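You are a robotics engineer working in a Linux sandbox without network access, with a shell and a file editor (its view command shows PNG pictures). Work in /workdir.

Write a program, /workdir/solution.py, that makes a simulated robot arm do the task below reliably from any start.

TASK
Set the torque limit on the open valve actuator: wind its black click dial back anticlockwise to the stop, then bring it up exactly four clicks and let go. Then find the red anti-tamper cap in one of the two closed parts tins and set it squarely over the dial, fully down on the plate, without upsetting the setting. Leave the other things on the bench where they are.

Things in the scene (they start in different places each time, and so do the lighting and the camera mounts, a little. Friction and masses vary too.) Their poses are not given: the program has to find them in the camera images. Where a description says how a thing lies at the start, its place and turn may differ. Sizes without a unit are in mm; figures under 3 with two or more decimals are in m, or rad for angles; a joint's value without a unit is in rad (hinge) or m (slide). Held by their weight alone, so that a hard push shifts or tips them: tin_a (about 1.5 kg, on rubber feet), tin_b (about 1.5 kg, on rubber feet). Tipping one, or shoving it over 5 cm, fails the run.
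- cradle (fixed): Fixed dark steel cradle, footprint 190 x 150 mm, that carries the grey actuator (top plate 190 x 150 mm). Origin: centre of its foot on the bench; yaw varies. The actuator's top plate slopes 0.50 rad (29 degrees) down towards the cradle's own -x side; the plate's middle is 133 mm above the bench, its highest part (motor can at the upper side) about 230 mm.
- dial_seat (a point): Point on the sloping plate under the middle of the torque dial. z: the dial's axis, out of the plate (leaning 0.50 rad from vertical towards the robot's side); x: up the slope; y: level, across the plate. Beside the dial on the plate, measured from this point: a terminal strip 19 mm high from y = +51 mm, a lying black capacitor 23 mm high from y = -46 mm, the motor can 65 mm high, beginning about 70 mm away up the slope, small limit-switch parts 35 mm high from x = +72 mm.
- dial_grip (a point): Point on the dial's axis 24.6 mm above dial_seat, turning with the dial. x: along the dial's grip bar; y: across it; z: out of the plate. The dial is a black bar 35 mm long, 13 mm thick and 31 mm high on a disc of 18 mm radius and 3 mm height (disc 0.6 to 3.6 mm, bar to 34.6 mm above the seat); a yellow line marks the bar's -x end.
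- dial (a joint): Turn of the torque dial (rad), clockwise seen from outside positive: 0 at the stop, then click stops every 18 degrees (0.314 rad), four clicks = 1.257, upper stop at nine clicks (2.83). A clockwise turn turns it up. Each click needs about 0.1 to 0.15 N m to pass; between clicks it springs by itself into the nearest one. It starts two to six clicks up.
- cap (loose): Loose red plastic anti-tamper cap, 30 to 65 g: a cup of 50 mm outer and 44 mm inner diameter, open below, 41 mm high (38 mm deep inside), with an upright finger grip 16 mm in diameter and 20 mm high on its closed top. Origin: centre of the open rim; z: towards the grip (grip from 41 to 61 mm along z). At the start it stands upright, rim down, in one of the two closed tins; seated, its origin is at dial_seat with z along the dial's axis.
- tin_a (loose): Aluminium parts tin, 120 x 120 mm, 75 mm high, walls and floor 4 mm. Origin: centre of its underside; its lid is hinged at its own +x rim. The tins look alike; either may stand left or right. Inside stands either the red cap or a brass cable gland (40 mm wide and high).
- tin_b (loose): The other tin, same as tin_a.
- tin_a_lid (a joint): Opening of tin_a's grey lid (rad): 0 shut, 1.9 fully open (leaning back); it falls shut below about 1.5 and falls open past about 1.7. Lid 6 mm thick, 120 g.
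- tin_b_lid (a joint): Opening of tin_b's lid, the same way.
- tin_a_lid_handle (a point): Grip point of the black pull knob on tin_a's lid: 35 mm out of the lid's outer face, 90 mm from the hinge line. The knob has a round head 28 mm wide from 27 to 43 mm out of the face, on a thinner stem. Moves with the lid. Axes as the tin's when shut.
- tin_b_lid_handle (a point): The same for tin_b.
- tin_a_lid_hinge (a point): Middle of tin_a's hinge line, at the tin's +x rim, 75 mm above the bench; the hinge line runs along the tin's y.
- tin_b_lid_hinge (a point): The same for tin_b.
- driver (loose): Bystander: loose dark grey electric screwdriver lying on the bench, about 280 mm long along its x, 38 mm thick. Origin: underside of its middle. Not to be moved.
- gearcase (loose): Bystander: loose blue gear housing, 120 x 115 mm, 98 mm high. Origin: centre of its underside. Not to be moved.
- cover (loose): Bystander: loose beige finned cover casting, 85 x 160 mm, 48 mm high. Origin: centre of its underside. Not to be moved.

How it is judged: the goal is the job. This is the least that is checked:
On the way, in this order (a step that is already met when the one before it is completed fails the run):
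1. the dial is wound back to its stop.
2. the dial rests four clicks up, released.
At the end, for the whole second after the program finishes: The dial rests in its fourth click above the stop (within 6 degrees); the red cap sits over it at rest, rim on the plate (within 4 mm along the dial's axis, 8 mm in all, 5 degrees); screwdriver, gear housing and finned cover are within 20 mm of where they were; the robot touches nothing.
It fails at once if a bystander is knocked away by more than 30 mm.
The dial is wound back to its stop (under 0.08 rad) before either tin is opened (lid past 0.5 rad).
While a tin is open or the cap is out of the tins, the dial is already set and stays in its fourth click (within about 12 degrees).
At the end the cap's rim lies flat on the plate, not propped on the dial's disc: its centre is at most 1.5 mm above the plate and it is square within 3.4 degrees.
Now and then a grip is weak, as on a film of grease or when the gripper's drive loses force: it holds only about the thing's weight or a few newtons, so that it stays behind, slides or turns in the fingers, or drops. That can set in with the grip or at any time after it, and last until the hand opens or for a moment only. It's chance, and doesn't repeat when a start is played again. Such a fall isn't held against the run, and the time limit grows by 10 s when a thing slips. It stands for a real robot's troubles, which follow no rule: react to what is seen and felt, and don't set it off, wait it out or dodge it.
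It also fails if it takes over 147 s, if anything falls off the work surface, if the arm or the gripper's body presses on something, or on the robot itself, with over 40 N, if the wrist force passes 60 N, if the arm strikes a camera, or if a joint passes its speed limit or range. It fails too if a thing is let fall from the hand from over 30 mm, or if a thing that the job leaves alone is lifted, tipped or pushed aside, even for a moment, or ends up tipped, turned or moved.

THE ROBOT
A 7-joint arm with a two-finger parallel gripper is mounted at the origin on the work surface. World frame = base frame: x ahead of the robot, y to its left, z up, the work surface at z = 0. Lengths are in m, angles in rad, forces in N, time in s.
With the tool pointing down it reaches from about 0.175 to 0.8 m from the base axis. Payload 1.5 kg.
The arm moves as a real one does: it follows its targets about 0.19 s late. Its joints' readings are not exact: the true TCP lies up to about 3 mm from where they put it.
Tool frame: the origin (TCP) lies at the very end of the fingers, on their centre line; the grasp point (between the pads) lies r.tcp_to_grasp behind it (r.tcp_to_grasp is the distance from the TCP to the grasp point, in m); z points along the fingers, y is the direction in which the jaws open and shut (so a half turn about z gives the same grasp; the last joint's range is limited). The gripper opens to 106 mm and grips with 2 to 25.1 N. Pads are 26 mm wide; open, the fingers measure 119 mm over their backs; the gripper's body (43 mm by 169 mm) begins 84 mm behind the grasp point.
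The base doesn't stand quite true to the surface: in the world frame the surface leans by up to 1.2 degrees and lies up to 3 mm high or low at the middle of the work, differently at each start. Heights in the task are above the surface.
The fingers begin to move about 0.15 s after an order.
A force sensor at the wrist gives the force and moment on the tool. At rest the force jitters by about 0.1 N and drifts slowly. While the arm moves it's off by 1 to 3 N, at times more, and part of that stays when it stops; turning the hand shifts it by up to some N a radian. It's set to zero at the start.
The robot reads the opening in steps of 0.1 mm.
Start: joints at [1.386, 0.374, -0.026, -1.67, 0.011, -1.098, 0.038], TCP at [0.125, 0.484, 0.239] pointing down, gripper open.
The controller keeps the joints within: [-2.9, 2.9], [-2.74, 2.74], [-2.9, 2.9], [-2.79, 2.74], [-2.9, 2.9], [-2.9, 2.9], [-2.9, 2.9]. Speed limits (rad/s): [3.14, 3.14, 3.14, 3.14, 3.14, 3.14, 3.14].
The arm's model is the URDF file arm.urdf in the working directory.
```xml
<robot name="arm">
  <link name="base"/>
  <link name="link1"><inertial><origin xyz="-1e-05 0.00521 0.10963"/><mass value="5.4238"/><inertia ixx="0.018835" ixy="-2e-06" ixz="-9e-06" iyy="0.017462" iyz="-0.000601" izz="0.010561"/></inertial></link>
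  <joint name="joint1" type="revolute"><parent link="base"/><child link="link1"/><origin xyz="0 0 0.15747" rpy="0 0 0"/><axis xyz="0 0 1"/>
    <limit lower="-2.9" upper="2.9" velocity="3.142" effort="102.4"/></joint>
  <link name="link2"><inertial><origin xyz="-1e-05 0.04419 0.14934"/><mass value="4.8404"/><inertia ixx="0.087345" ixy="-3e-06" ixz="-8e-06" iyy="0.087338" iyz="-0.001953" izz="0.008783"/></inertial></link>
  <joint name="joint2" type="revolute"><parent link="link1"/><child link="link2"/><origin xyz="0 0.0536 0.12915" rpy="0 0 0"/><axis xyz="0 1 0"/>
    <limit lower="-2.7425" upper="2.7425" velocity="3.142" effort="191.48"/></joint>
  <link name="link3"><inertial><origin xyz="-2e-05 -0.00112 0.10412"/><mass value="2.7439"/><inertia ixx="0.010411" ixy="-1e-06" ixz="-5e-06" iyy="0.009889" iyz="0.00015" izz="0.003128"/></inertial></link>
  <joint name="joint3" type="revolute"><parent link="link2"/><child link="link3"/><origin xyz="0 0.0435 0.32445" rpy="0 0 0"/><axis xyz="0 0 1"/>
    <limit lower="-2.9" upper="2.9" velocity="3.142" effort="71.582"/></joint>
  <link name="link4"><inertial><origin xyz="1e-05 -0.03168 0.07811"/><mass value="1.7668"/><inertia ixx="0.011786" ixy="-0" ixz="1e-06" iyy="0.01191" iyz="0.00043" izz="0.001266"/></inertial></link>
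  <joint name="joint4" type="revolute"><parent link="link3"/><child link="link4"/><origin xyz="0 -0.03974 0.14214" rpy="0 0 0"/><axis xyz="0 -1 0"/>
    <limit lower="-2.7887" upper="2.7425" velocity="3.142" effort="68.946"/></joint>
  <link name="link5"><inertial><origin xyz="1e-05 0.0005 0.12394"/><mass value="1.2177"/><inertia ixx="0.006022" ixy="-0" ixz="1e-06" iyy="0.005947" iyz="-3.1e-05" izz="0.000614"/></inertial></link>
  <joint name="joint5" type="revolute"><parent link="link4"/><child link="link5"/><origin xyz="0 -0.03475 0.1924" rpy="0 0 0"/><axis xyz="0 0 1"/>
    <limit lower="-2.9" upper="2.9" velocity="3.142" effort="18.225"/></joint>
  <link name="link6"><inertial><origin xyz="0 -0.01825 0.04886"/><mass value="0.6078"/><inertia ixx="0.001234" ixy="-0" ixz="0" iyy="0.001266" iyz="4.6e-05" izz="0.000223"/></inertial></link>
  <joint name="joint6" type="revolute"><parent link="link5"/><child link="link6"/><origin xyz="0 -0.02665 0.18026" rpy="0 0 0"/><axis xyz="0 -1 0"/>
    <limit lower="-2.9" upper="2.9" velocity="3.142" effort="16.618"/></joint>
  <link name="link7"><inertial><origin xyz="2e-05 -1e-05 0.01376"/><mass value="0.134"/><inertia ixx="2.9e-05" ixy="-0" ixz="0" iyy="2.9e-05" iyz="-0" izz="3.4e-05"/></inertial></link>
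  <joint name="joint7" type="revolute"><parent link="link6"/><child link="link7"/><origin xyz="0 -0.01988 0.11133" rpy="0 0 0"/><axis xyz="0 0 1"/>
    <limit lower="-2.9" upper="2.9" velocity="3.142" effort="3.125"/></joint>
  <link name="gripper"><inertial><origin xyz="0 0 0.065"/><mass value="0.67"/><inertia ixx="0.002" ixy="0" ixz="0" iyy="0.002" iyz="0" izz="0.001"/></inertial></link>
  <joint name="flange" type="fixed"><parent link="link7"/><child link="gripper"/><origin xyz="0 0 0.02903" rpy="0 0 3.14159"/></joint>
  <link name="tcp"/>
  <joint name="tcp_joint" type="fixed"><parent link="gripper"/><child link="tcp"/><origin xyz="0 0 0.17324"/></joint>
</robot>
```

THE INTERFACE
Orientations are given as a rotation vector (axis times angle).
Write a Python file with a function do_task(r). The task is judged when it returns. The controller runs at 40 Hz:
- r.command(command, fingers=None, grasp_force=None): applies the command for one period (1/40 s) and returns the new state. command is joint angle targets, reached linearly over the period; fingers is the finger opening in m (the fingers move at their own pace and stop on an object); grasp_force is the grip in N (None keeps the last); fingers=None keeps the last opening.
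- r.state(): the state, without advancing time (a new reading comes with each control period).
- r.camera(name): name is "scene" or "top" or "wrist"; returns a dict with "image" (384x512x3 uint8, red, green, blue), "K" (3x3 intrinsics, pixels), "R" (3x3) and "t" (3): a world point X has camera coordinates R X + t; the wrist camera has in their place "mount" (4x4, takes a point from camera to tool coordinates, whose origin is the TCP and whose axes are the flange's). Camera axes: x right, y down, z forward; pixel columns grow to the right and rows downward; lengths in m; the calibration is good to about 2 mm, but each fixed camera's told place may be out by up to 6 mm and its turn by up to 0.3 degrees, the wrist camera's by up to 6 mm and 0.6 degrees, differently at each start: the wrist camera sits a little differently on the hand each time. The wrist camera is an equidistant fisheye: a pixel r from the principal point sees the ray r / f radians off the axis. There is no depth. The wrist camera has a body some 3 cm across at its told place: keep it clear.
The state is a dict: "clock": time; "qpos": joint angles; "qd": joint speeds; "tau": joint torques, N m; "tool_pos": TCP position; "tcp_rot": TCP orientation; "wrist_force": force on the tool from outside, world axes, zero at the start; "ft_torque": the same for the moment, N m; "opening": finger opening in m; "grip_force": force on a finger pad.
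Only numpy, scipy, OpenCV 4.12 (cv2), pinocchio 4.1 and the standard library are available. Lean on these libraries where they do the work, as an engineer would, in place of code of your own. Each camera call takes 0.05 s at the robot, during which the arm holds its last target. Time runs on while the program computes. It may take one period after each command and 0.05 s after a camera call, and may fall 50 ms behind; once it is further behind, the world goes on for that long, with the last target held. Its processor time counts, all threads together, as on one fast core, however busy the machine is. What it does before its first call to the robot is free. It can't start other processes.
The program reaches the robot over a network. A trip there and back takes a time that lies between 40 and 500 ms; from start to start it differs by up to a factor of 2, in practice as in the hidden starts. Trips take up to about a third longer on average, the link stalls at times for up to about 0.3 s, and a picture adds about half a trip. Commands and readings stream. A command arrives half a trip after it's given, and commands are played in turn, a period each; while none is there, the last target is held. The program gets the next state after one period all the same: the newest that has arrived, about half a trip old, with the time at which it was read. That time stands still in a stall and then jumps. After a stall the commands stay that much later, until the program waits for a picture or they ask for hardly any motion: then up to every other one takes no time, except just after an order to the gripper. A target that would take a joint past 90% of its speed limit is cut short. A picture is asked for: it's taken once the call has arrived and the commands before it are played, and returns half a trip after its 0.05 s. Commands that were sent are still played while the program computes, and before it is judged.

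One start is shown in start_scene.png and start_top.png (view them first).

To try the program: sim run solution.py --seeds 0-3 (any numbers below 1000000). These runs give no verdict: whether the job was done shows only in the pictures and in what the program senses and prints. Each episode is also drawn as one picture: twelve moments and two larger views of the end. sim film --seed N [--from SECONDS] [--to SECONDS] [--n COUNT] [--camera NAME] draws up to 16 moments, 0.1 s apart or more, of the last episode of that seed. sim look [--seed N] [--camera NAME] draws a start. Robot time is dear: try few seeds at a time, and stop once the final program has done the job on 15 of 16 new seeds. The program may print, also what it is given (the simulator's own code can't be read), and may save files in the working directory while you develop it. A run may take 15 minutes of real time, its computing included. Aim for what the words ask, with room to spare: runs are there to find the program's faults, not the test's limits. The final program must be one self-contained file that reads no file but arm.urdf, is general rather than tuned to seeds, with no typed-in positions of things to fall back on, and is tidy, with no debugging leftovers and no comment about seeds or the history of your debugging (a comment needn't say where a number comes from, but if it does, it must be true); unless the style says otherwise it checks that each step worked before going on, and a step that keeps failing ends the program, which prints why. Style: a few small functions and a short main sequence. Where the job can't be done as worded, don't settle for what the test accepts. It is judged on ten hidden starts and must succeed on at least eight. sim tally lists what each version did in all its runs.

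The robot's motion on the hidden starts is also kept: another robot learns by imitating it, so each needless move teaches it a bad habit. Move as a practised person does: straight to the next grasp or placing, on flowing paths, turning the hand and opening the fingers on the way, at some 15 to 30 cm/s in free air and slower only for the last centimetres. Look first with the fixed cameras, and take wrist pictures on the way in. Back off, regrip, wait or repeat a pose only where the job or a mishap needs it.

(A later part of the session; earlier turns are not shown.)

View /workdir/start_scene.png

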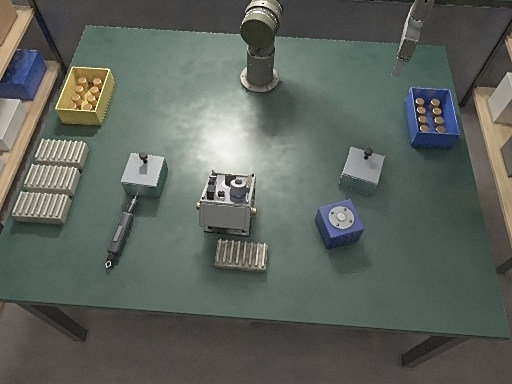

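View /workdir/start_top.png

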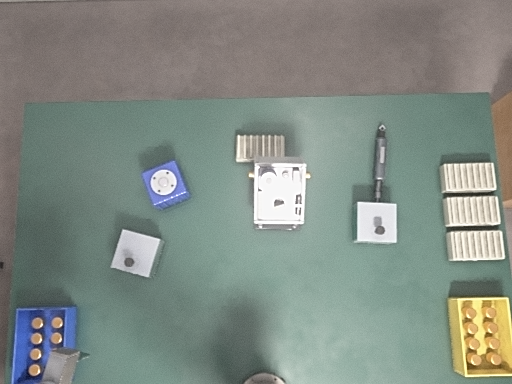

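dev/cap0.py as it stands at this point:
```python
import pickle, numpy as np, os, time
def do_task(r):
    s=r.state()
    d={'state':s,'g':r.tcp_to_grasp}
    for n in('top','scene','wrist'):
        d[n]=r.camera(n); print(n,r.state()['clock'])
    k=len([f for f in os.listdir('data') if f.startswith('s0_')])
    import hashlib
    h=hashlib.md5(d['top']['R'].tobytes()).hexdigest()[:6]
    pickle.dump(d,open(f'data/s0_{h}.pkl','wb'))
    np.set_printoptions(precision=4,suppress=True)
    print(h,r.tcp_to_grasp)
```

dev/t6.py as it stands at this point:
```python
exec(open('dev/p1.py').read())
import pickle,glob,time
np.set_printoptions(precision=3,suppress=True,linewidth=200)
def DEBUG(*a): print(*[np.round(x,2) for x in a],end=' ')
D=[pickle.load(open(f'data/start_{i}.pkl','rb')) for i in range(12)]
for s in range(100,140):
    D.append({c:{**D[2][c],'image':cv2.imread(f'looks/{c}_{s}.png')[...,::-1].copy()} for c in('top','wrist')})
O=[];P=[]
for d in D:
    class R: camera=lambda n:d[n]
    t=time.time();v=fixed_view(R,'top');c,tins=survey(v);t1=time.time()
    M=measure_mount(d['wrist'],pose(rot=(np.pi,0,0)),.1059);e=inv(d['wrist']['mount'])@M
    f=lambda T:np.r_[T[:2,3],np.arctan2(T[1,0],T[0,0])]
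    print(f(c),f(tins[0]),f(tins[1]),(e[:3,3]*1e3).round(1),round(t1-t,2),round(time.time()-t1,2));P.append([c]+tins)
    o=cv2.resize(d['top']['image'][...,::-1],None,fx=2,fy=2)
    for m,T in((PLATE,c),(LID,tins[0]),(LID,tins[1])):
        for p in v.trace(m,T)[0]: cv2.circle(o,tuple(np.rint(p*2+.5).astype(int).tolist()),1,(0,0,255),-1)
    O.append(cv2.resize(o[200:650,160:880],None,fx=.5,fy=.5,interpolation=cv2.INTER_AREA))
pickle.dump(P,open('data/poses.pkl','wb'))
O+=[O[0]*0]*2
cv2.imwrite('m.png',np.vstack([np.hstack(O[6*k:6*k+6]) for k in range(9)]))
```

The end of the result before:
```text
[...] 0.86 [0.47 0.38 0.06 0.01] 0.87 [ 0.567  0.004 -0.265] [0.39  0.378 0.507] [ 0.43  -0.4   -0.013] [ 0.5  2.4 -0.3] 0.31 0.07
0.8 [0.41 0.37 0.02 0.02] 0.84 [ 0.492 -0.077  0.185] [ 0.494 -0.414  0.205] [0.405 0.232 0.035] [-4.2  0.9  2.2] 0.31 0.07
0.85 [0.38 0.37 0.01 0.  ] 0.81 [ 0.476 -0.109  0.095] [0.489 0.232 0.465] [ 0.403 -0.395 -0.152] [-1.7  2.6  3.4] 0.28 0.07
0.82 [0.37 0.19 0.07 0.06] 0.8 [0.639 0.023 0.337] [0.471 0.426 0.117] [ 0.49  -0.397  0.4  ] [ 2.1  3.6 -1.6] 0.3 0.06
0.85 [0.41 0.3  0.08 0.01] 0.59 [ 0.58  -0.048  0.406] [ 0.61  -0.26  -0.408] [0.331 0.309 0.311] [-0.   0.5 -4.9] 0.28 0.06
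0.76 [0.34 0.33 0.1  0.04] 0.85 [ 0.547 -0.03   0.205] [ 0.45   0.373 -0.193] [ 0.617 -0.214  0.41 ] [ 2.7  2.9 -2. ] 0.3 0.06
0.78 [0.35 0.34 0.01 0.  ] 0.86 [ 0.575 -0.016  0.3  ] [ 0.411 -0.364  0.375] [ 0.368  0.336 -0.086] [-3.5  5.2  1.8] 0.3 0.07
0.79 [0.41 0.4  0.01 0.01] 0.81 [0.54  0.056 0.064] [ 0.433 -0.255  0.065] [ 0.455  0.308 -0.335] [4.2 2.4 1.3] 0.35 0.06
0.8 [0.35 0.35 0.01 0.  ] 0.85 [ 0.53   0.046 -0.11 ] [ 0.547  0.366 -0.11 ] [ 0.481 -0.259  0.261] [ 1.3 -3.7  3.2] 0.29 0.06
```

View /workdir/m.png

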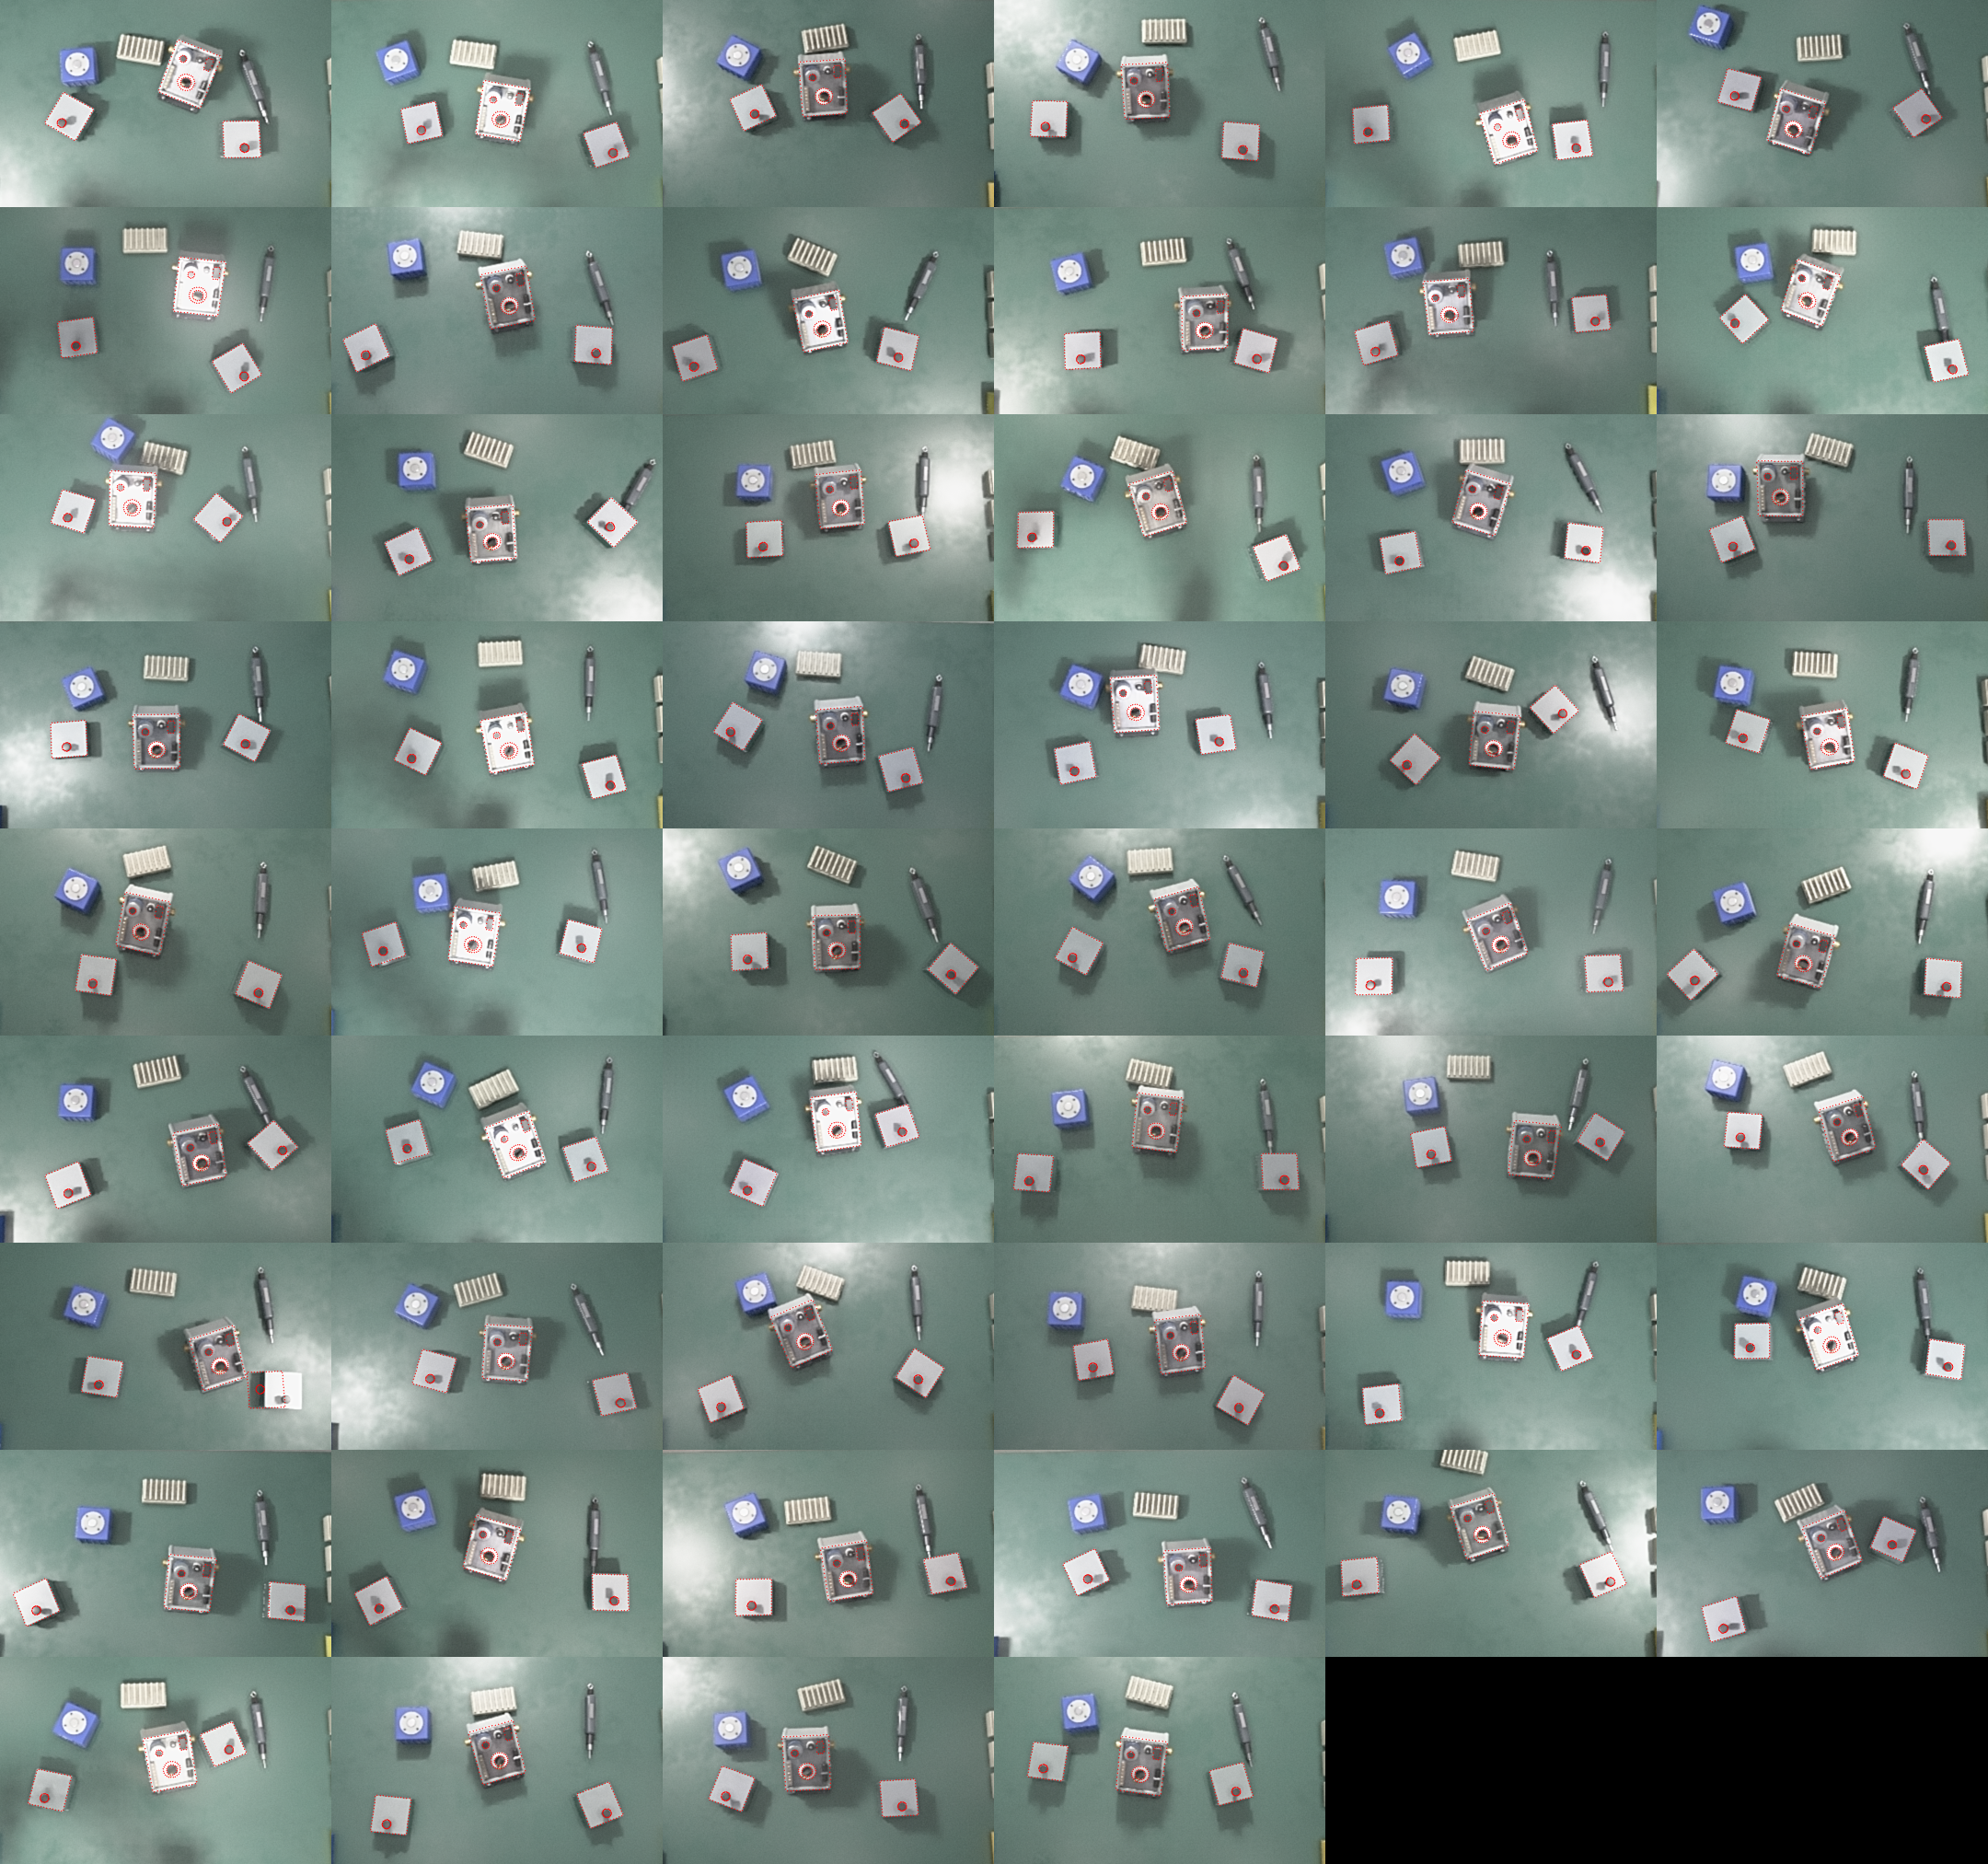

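```bash
cd /workdir; cat > dev/t7.py <<'E'
exec(open('dev/p1.py').read())
import pickle
def DEBUG(*a): print(*[np.round(x,2) for x in a],end=' ')
D=[pickle.load(open(f'data/start_{i}.pkl','rb')) for i in range(12)]
for s in range(100,140):
    D.append({c:{**D[2][c],'image':cv2.imread(f'looks/{c}_{s}.png')[...,::-1].copy()} for c in('top','wrist')})
O=[]
for j in (9,30,42,47):
    d=D[j];M=measure_mount(d['wrist'],pose(rot=(np.pi,0,0)),.1059);v=View(d['wrist'],M)
    o=cv2.resize(d['wrist']['image'][...,::-1],None,fx=4,fy=4,interpolation=cv2.INTER_CUBIC)
    for p in v.trace(np.vstack([finger_outline(.1059),line((.0204,-.025,-.1034),(.0204,.05,-.1034),20)]),np.eye(4))[0]: cv2.circle(o,tuple(np.rint(p*4+1.5).astype(int).tolist()),2,(0,0,255),-1)
    O.append(o[860:1536,280:1600][::1])
cv2.imwrite('m.png',np.vstack([np.hstack(O[:2]),np.hstack(O[2:])]))
E
python3 dev/t7.py; sim run dev/cap0.py --seeds 124 | tail -3; sim run dev/cap0.py --seeds 116 | tail -3;ls data
```

View /workdir/m.png

```text
0.61 0.63 0.6 0.59     wrist 1.75
    768f22 0.0115
1 run
    wrist 1.5833
    c64d6d 0.0115
1 run
poses.pkl
s0_768f22.pkl
s0_c64d6d.pkl
start_0.pkl
start_1.pkl
start_10.pkl
start_11.pkl
start_2.pkl
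start_3.pkl
start_4.pkl
start_5.pkl
start_6.pkl
start_7.pkl
start_8.pkl
start_9.pkl
sv_a.pkl
sv_b.pkl
```

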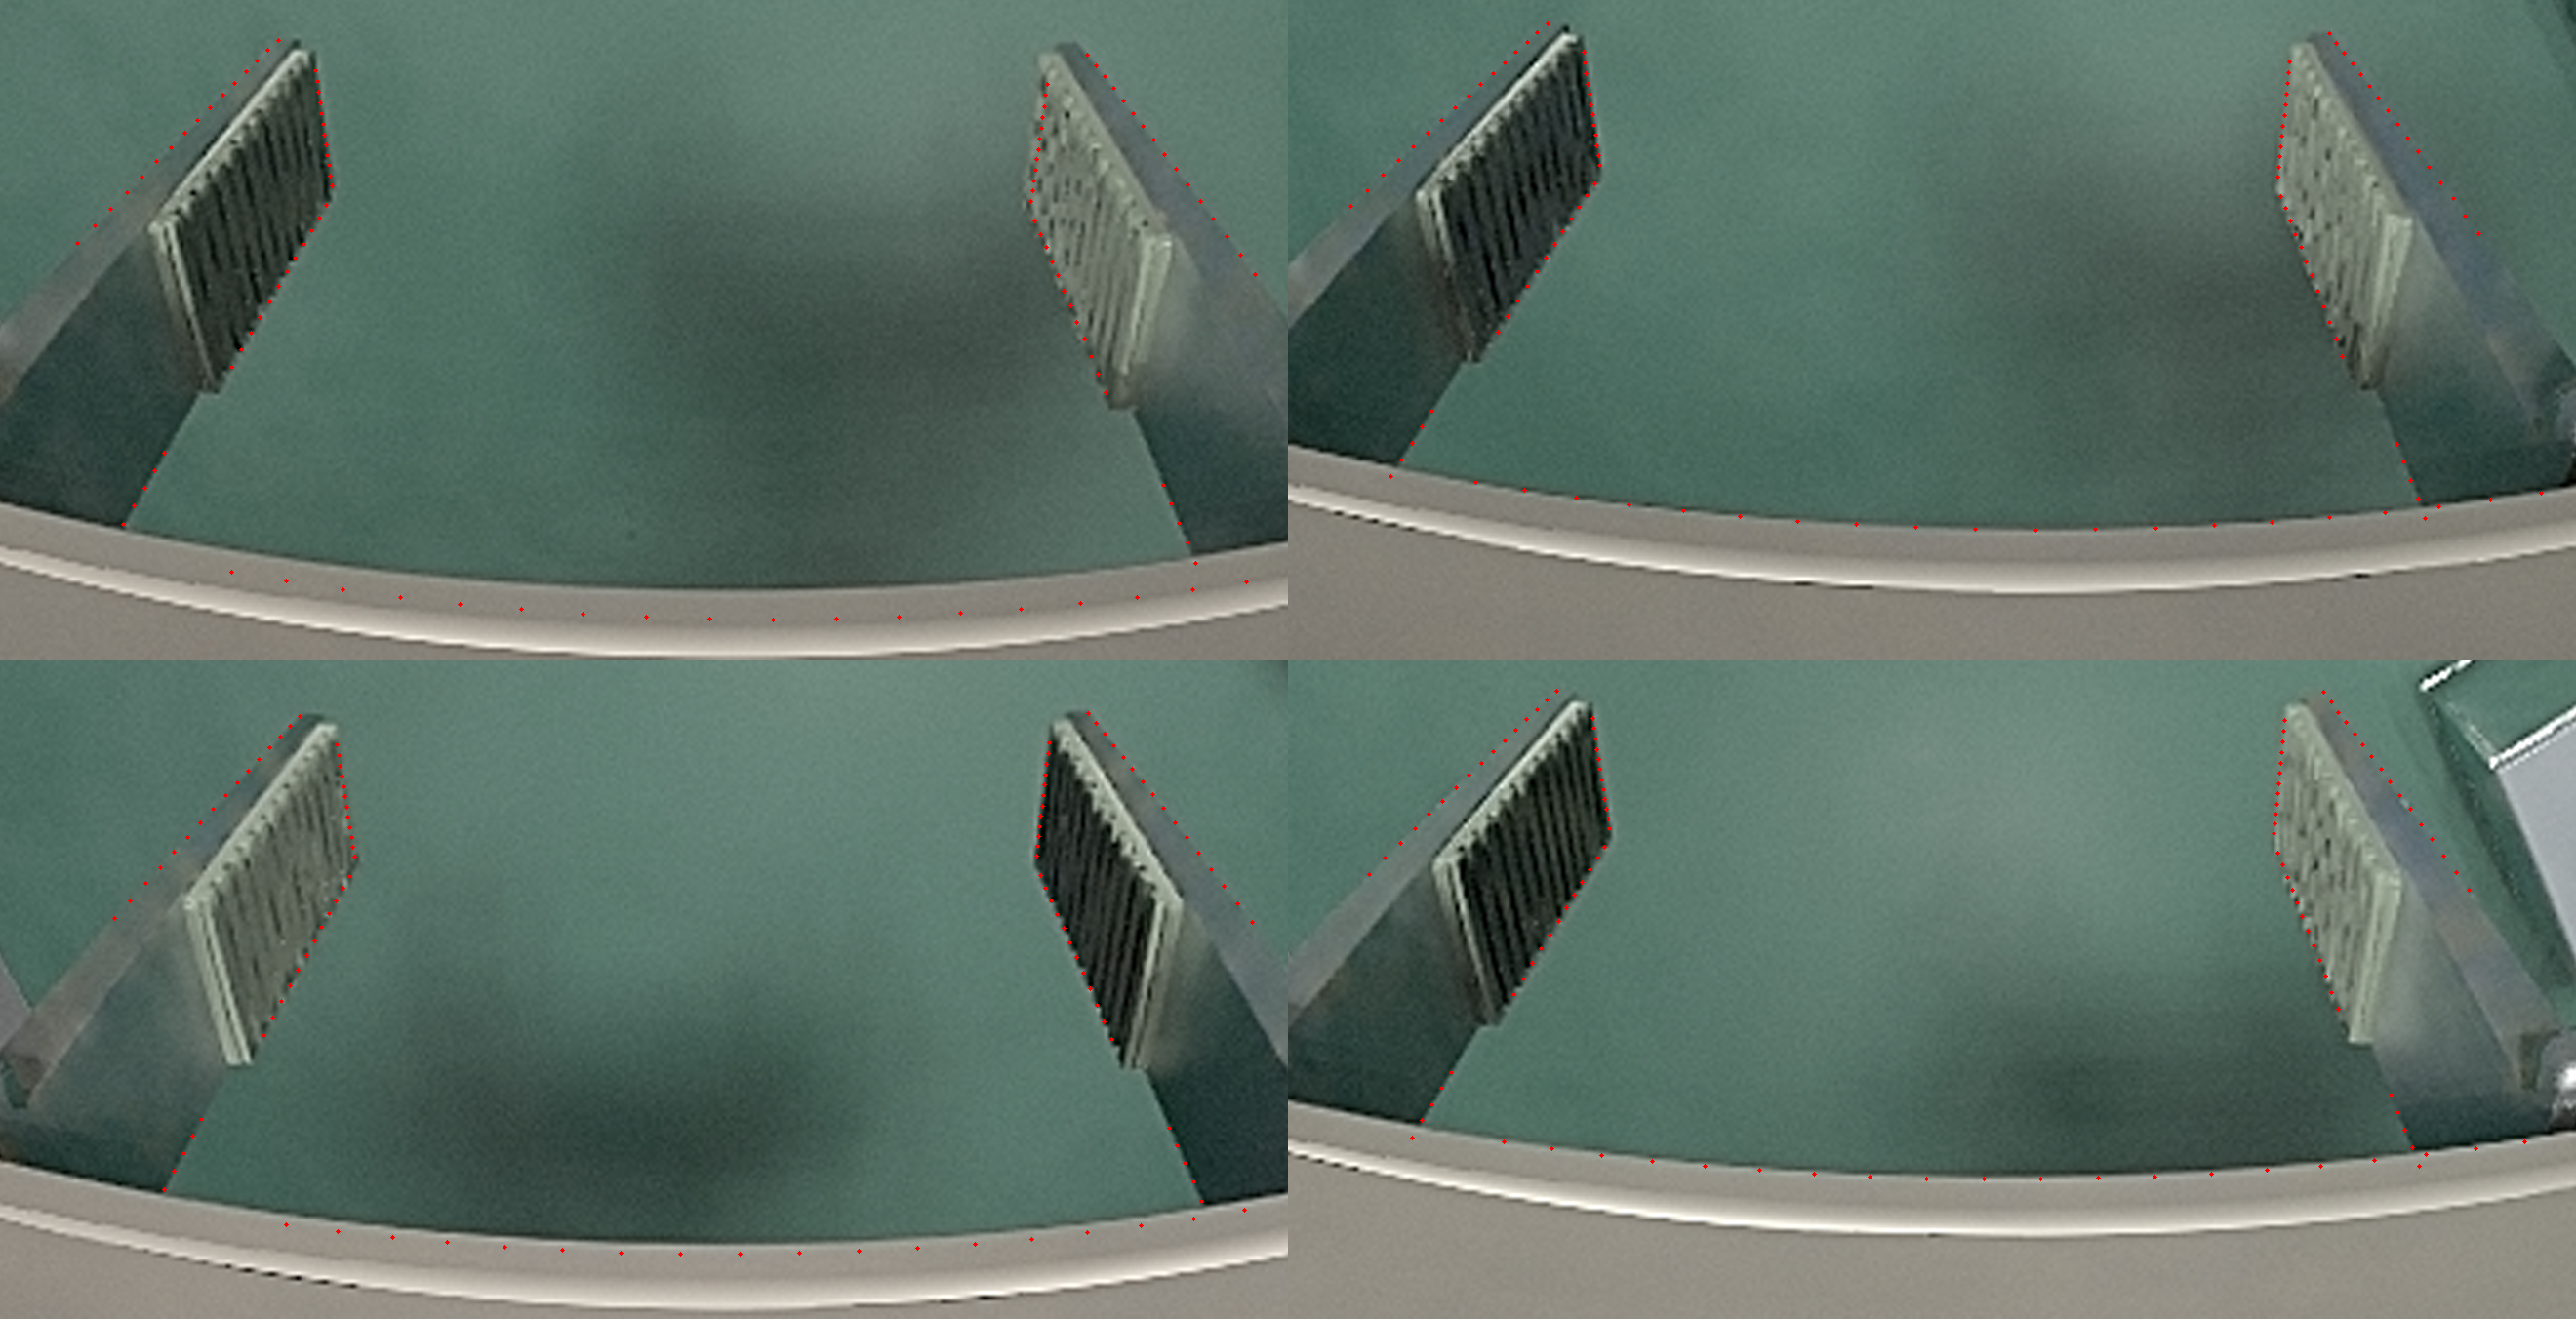

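```bash
cd /workdir; mv data/s0_768f22.pkl data/start_12.pkl; mv data/s0_c64d6d.pkl data/start_13.pkl; echo "np.save('data/X.npy',X)" >> dev/t5.py; python3 dev/t5.py >/dev/null
cat > dev/t8.py <<'E'
exec(open('dev/p1.py').read())
import pickle,time
np.set_printoptions(precision=2,suppress=True,linewidth=200)
D=[pickle.load(open(f'data/start_{i}.pkl','rb')) for i in range(12)]
for s in range(100,140):
    D.append({c:{**D[2][c],'image':cv2.imread(f'looks/{c}_{s}.png')[...,::-1].copy()} for c in('top','wrist')})
X=np.load('data/X.npy')
def mm(shot,hand,opening,l,c):
    mix=np.array([[l/3]*3,[-c,c,0],[0,c/2,-c/2]]).T
    view = View({**shot,'image':shot['image']@mix}, hand @ shot["mount"])
    f=np.vstack([finger_outline(opening),line((.0204,-.025,-.1034),(.0204,.05,-.1034),30)])
    fingers = apply(inv(shot["mount"]), f)
    guesses = [view.camera @ pose(0.002*np.array(d) - 0.006) for d in np.ndindex(7,7,7)]
    seen = view.fit(fingers, view.search(fingers, guesses, 3)[0], (0.004,) * 3 + (0.005,) * 3, (4,3, 2, 1.5))
    return shot["mount"] @ inv(seen) @ view.camera, view.match(fingers,seen)
for l,c in((1.7,1),(1,2),(1,3),(.5,3),(.6,2)):
  E=[];t=time.time()
  for d,x in zip(D,X):
    M,s=mm(d['wrist'],pose(rot=(np.pi,0,0)),.1059,l,c);M2=d['wrist']['mount']@pose(x[:3],x[3:])
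    E.append(np.r_[apply(M@inv(M2),[0,0,.06])*1e3-[0,0,60],s])
  E=np.array(E);print(l,c,E.mean(0),E.std(0),abs(E).max(0),E[:,3].min(),(time.time()-t)/52,np.argsort(-norm(E[:,:3],axis=1))[:4])
E
python3 dev/t8.py
```

```text
1.7 1 [-0.02 -0.02  0.37  0.82] [0.29 0.15 0.92 0.05] [0.91 0.64 3.19 0.89] 0.6958122849464417 0.18242430228453416 [15  7 18 12]
1 2 [ 0.09 -0.01  0.04  0.82] [0.09 0.04 0.07 0.04] [0.31 0.09 0.3  0.89] 0.7235602736473083 0.18479769046490008 [36 23 40 21]
1 3 [ 0.09 -0.02  0.03  0.87] [0.1  0.05 0.08 0.03] [0.34 0.16 0.3  0.93] 0.7972765564918518 0.18597744519893938 [36 28 23 17]
0.5 3 [ 0.13 -0.04 -0.01  0.81] [0.15 0.07 0.12 0.04] [0.61 0.2  0.56 0.88] 0.7222803831100464 0.18269348603028518 [28 36 17 47]
0.6 2 [ 0.11 -0.03  0.01  0.76] [0.13 0.06 0.11 0.04] [0.47 0.15 0.46 0.84] 0.6704110503196716 0.1782454435641949 [36 28 45 17]
```

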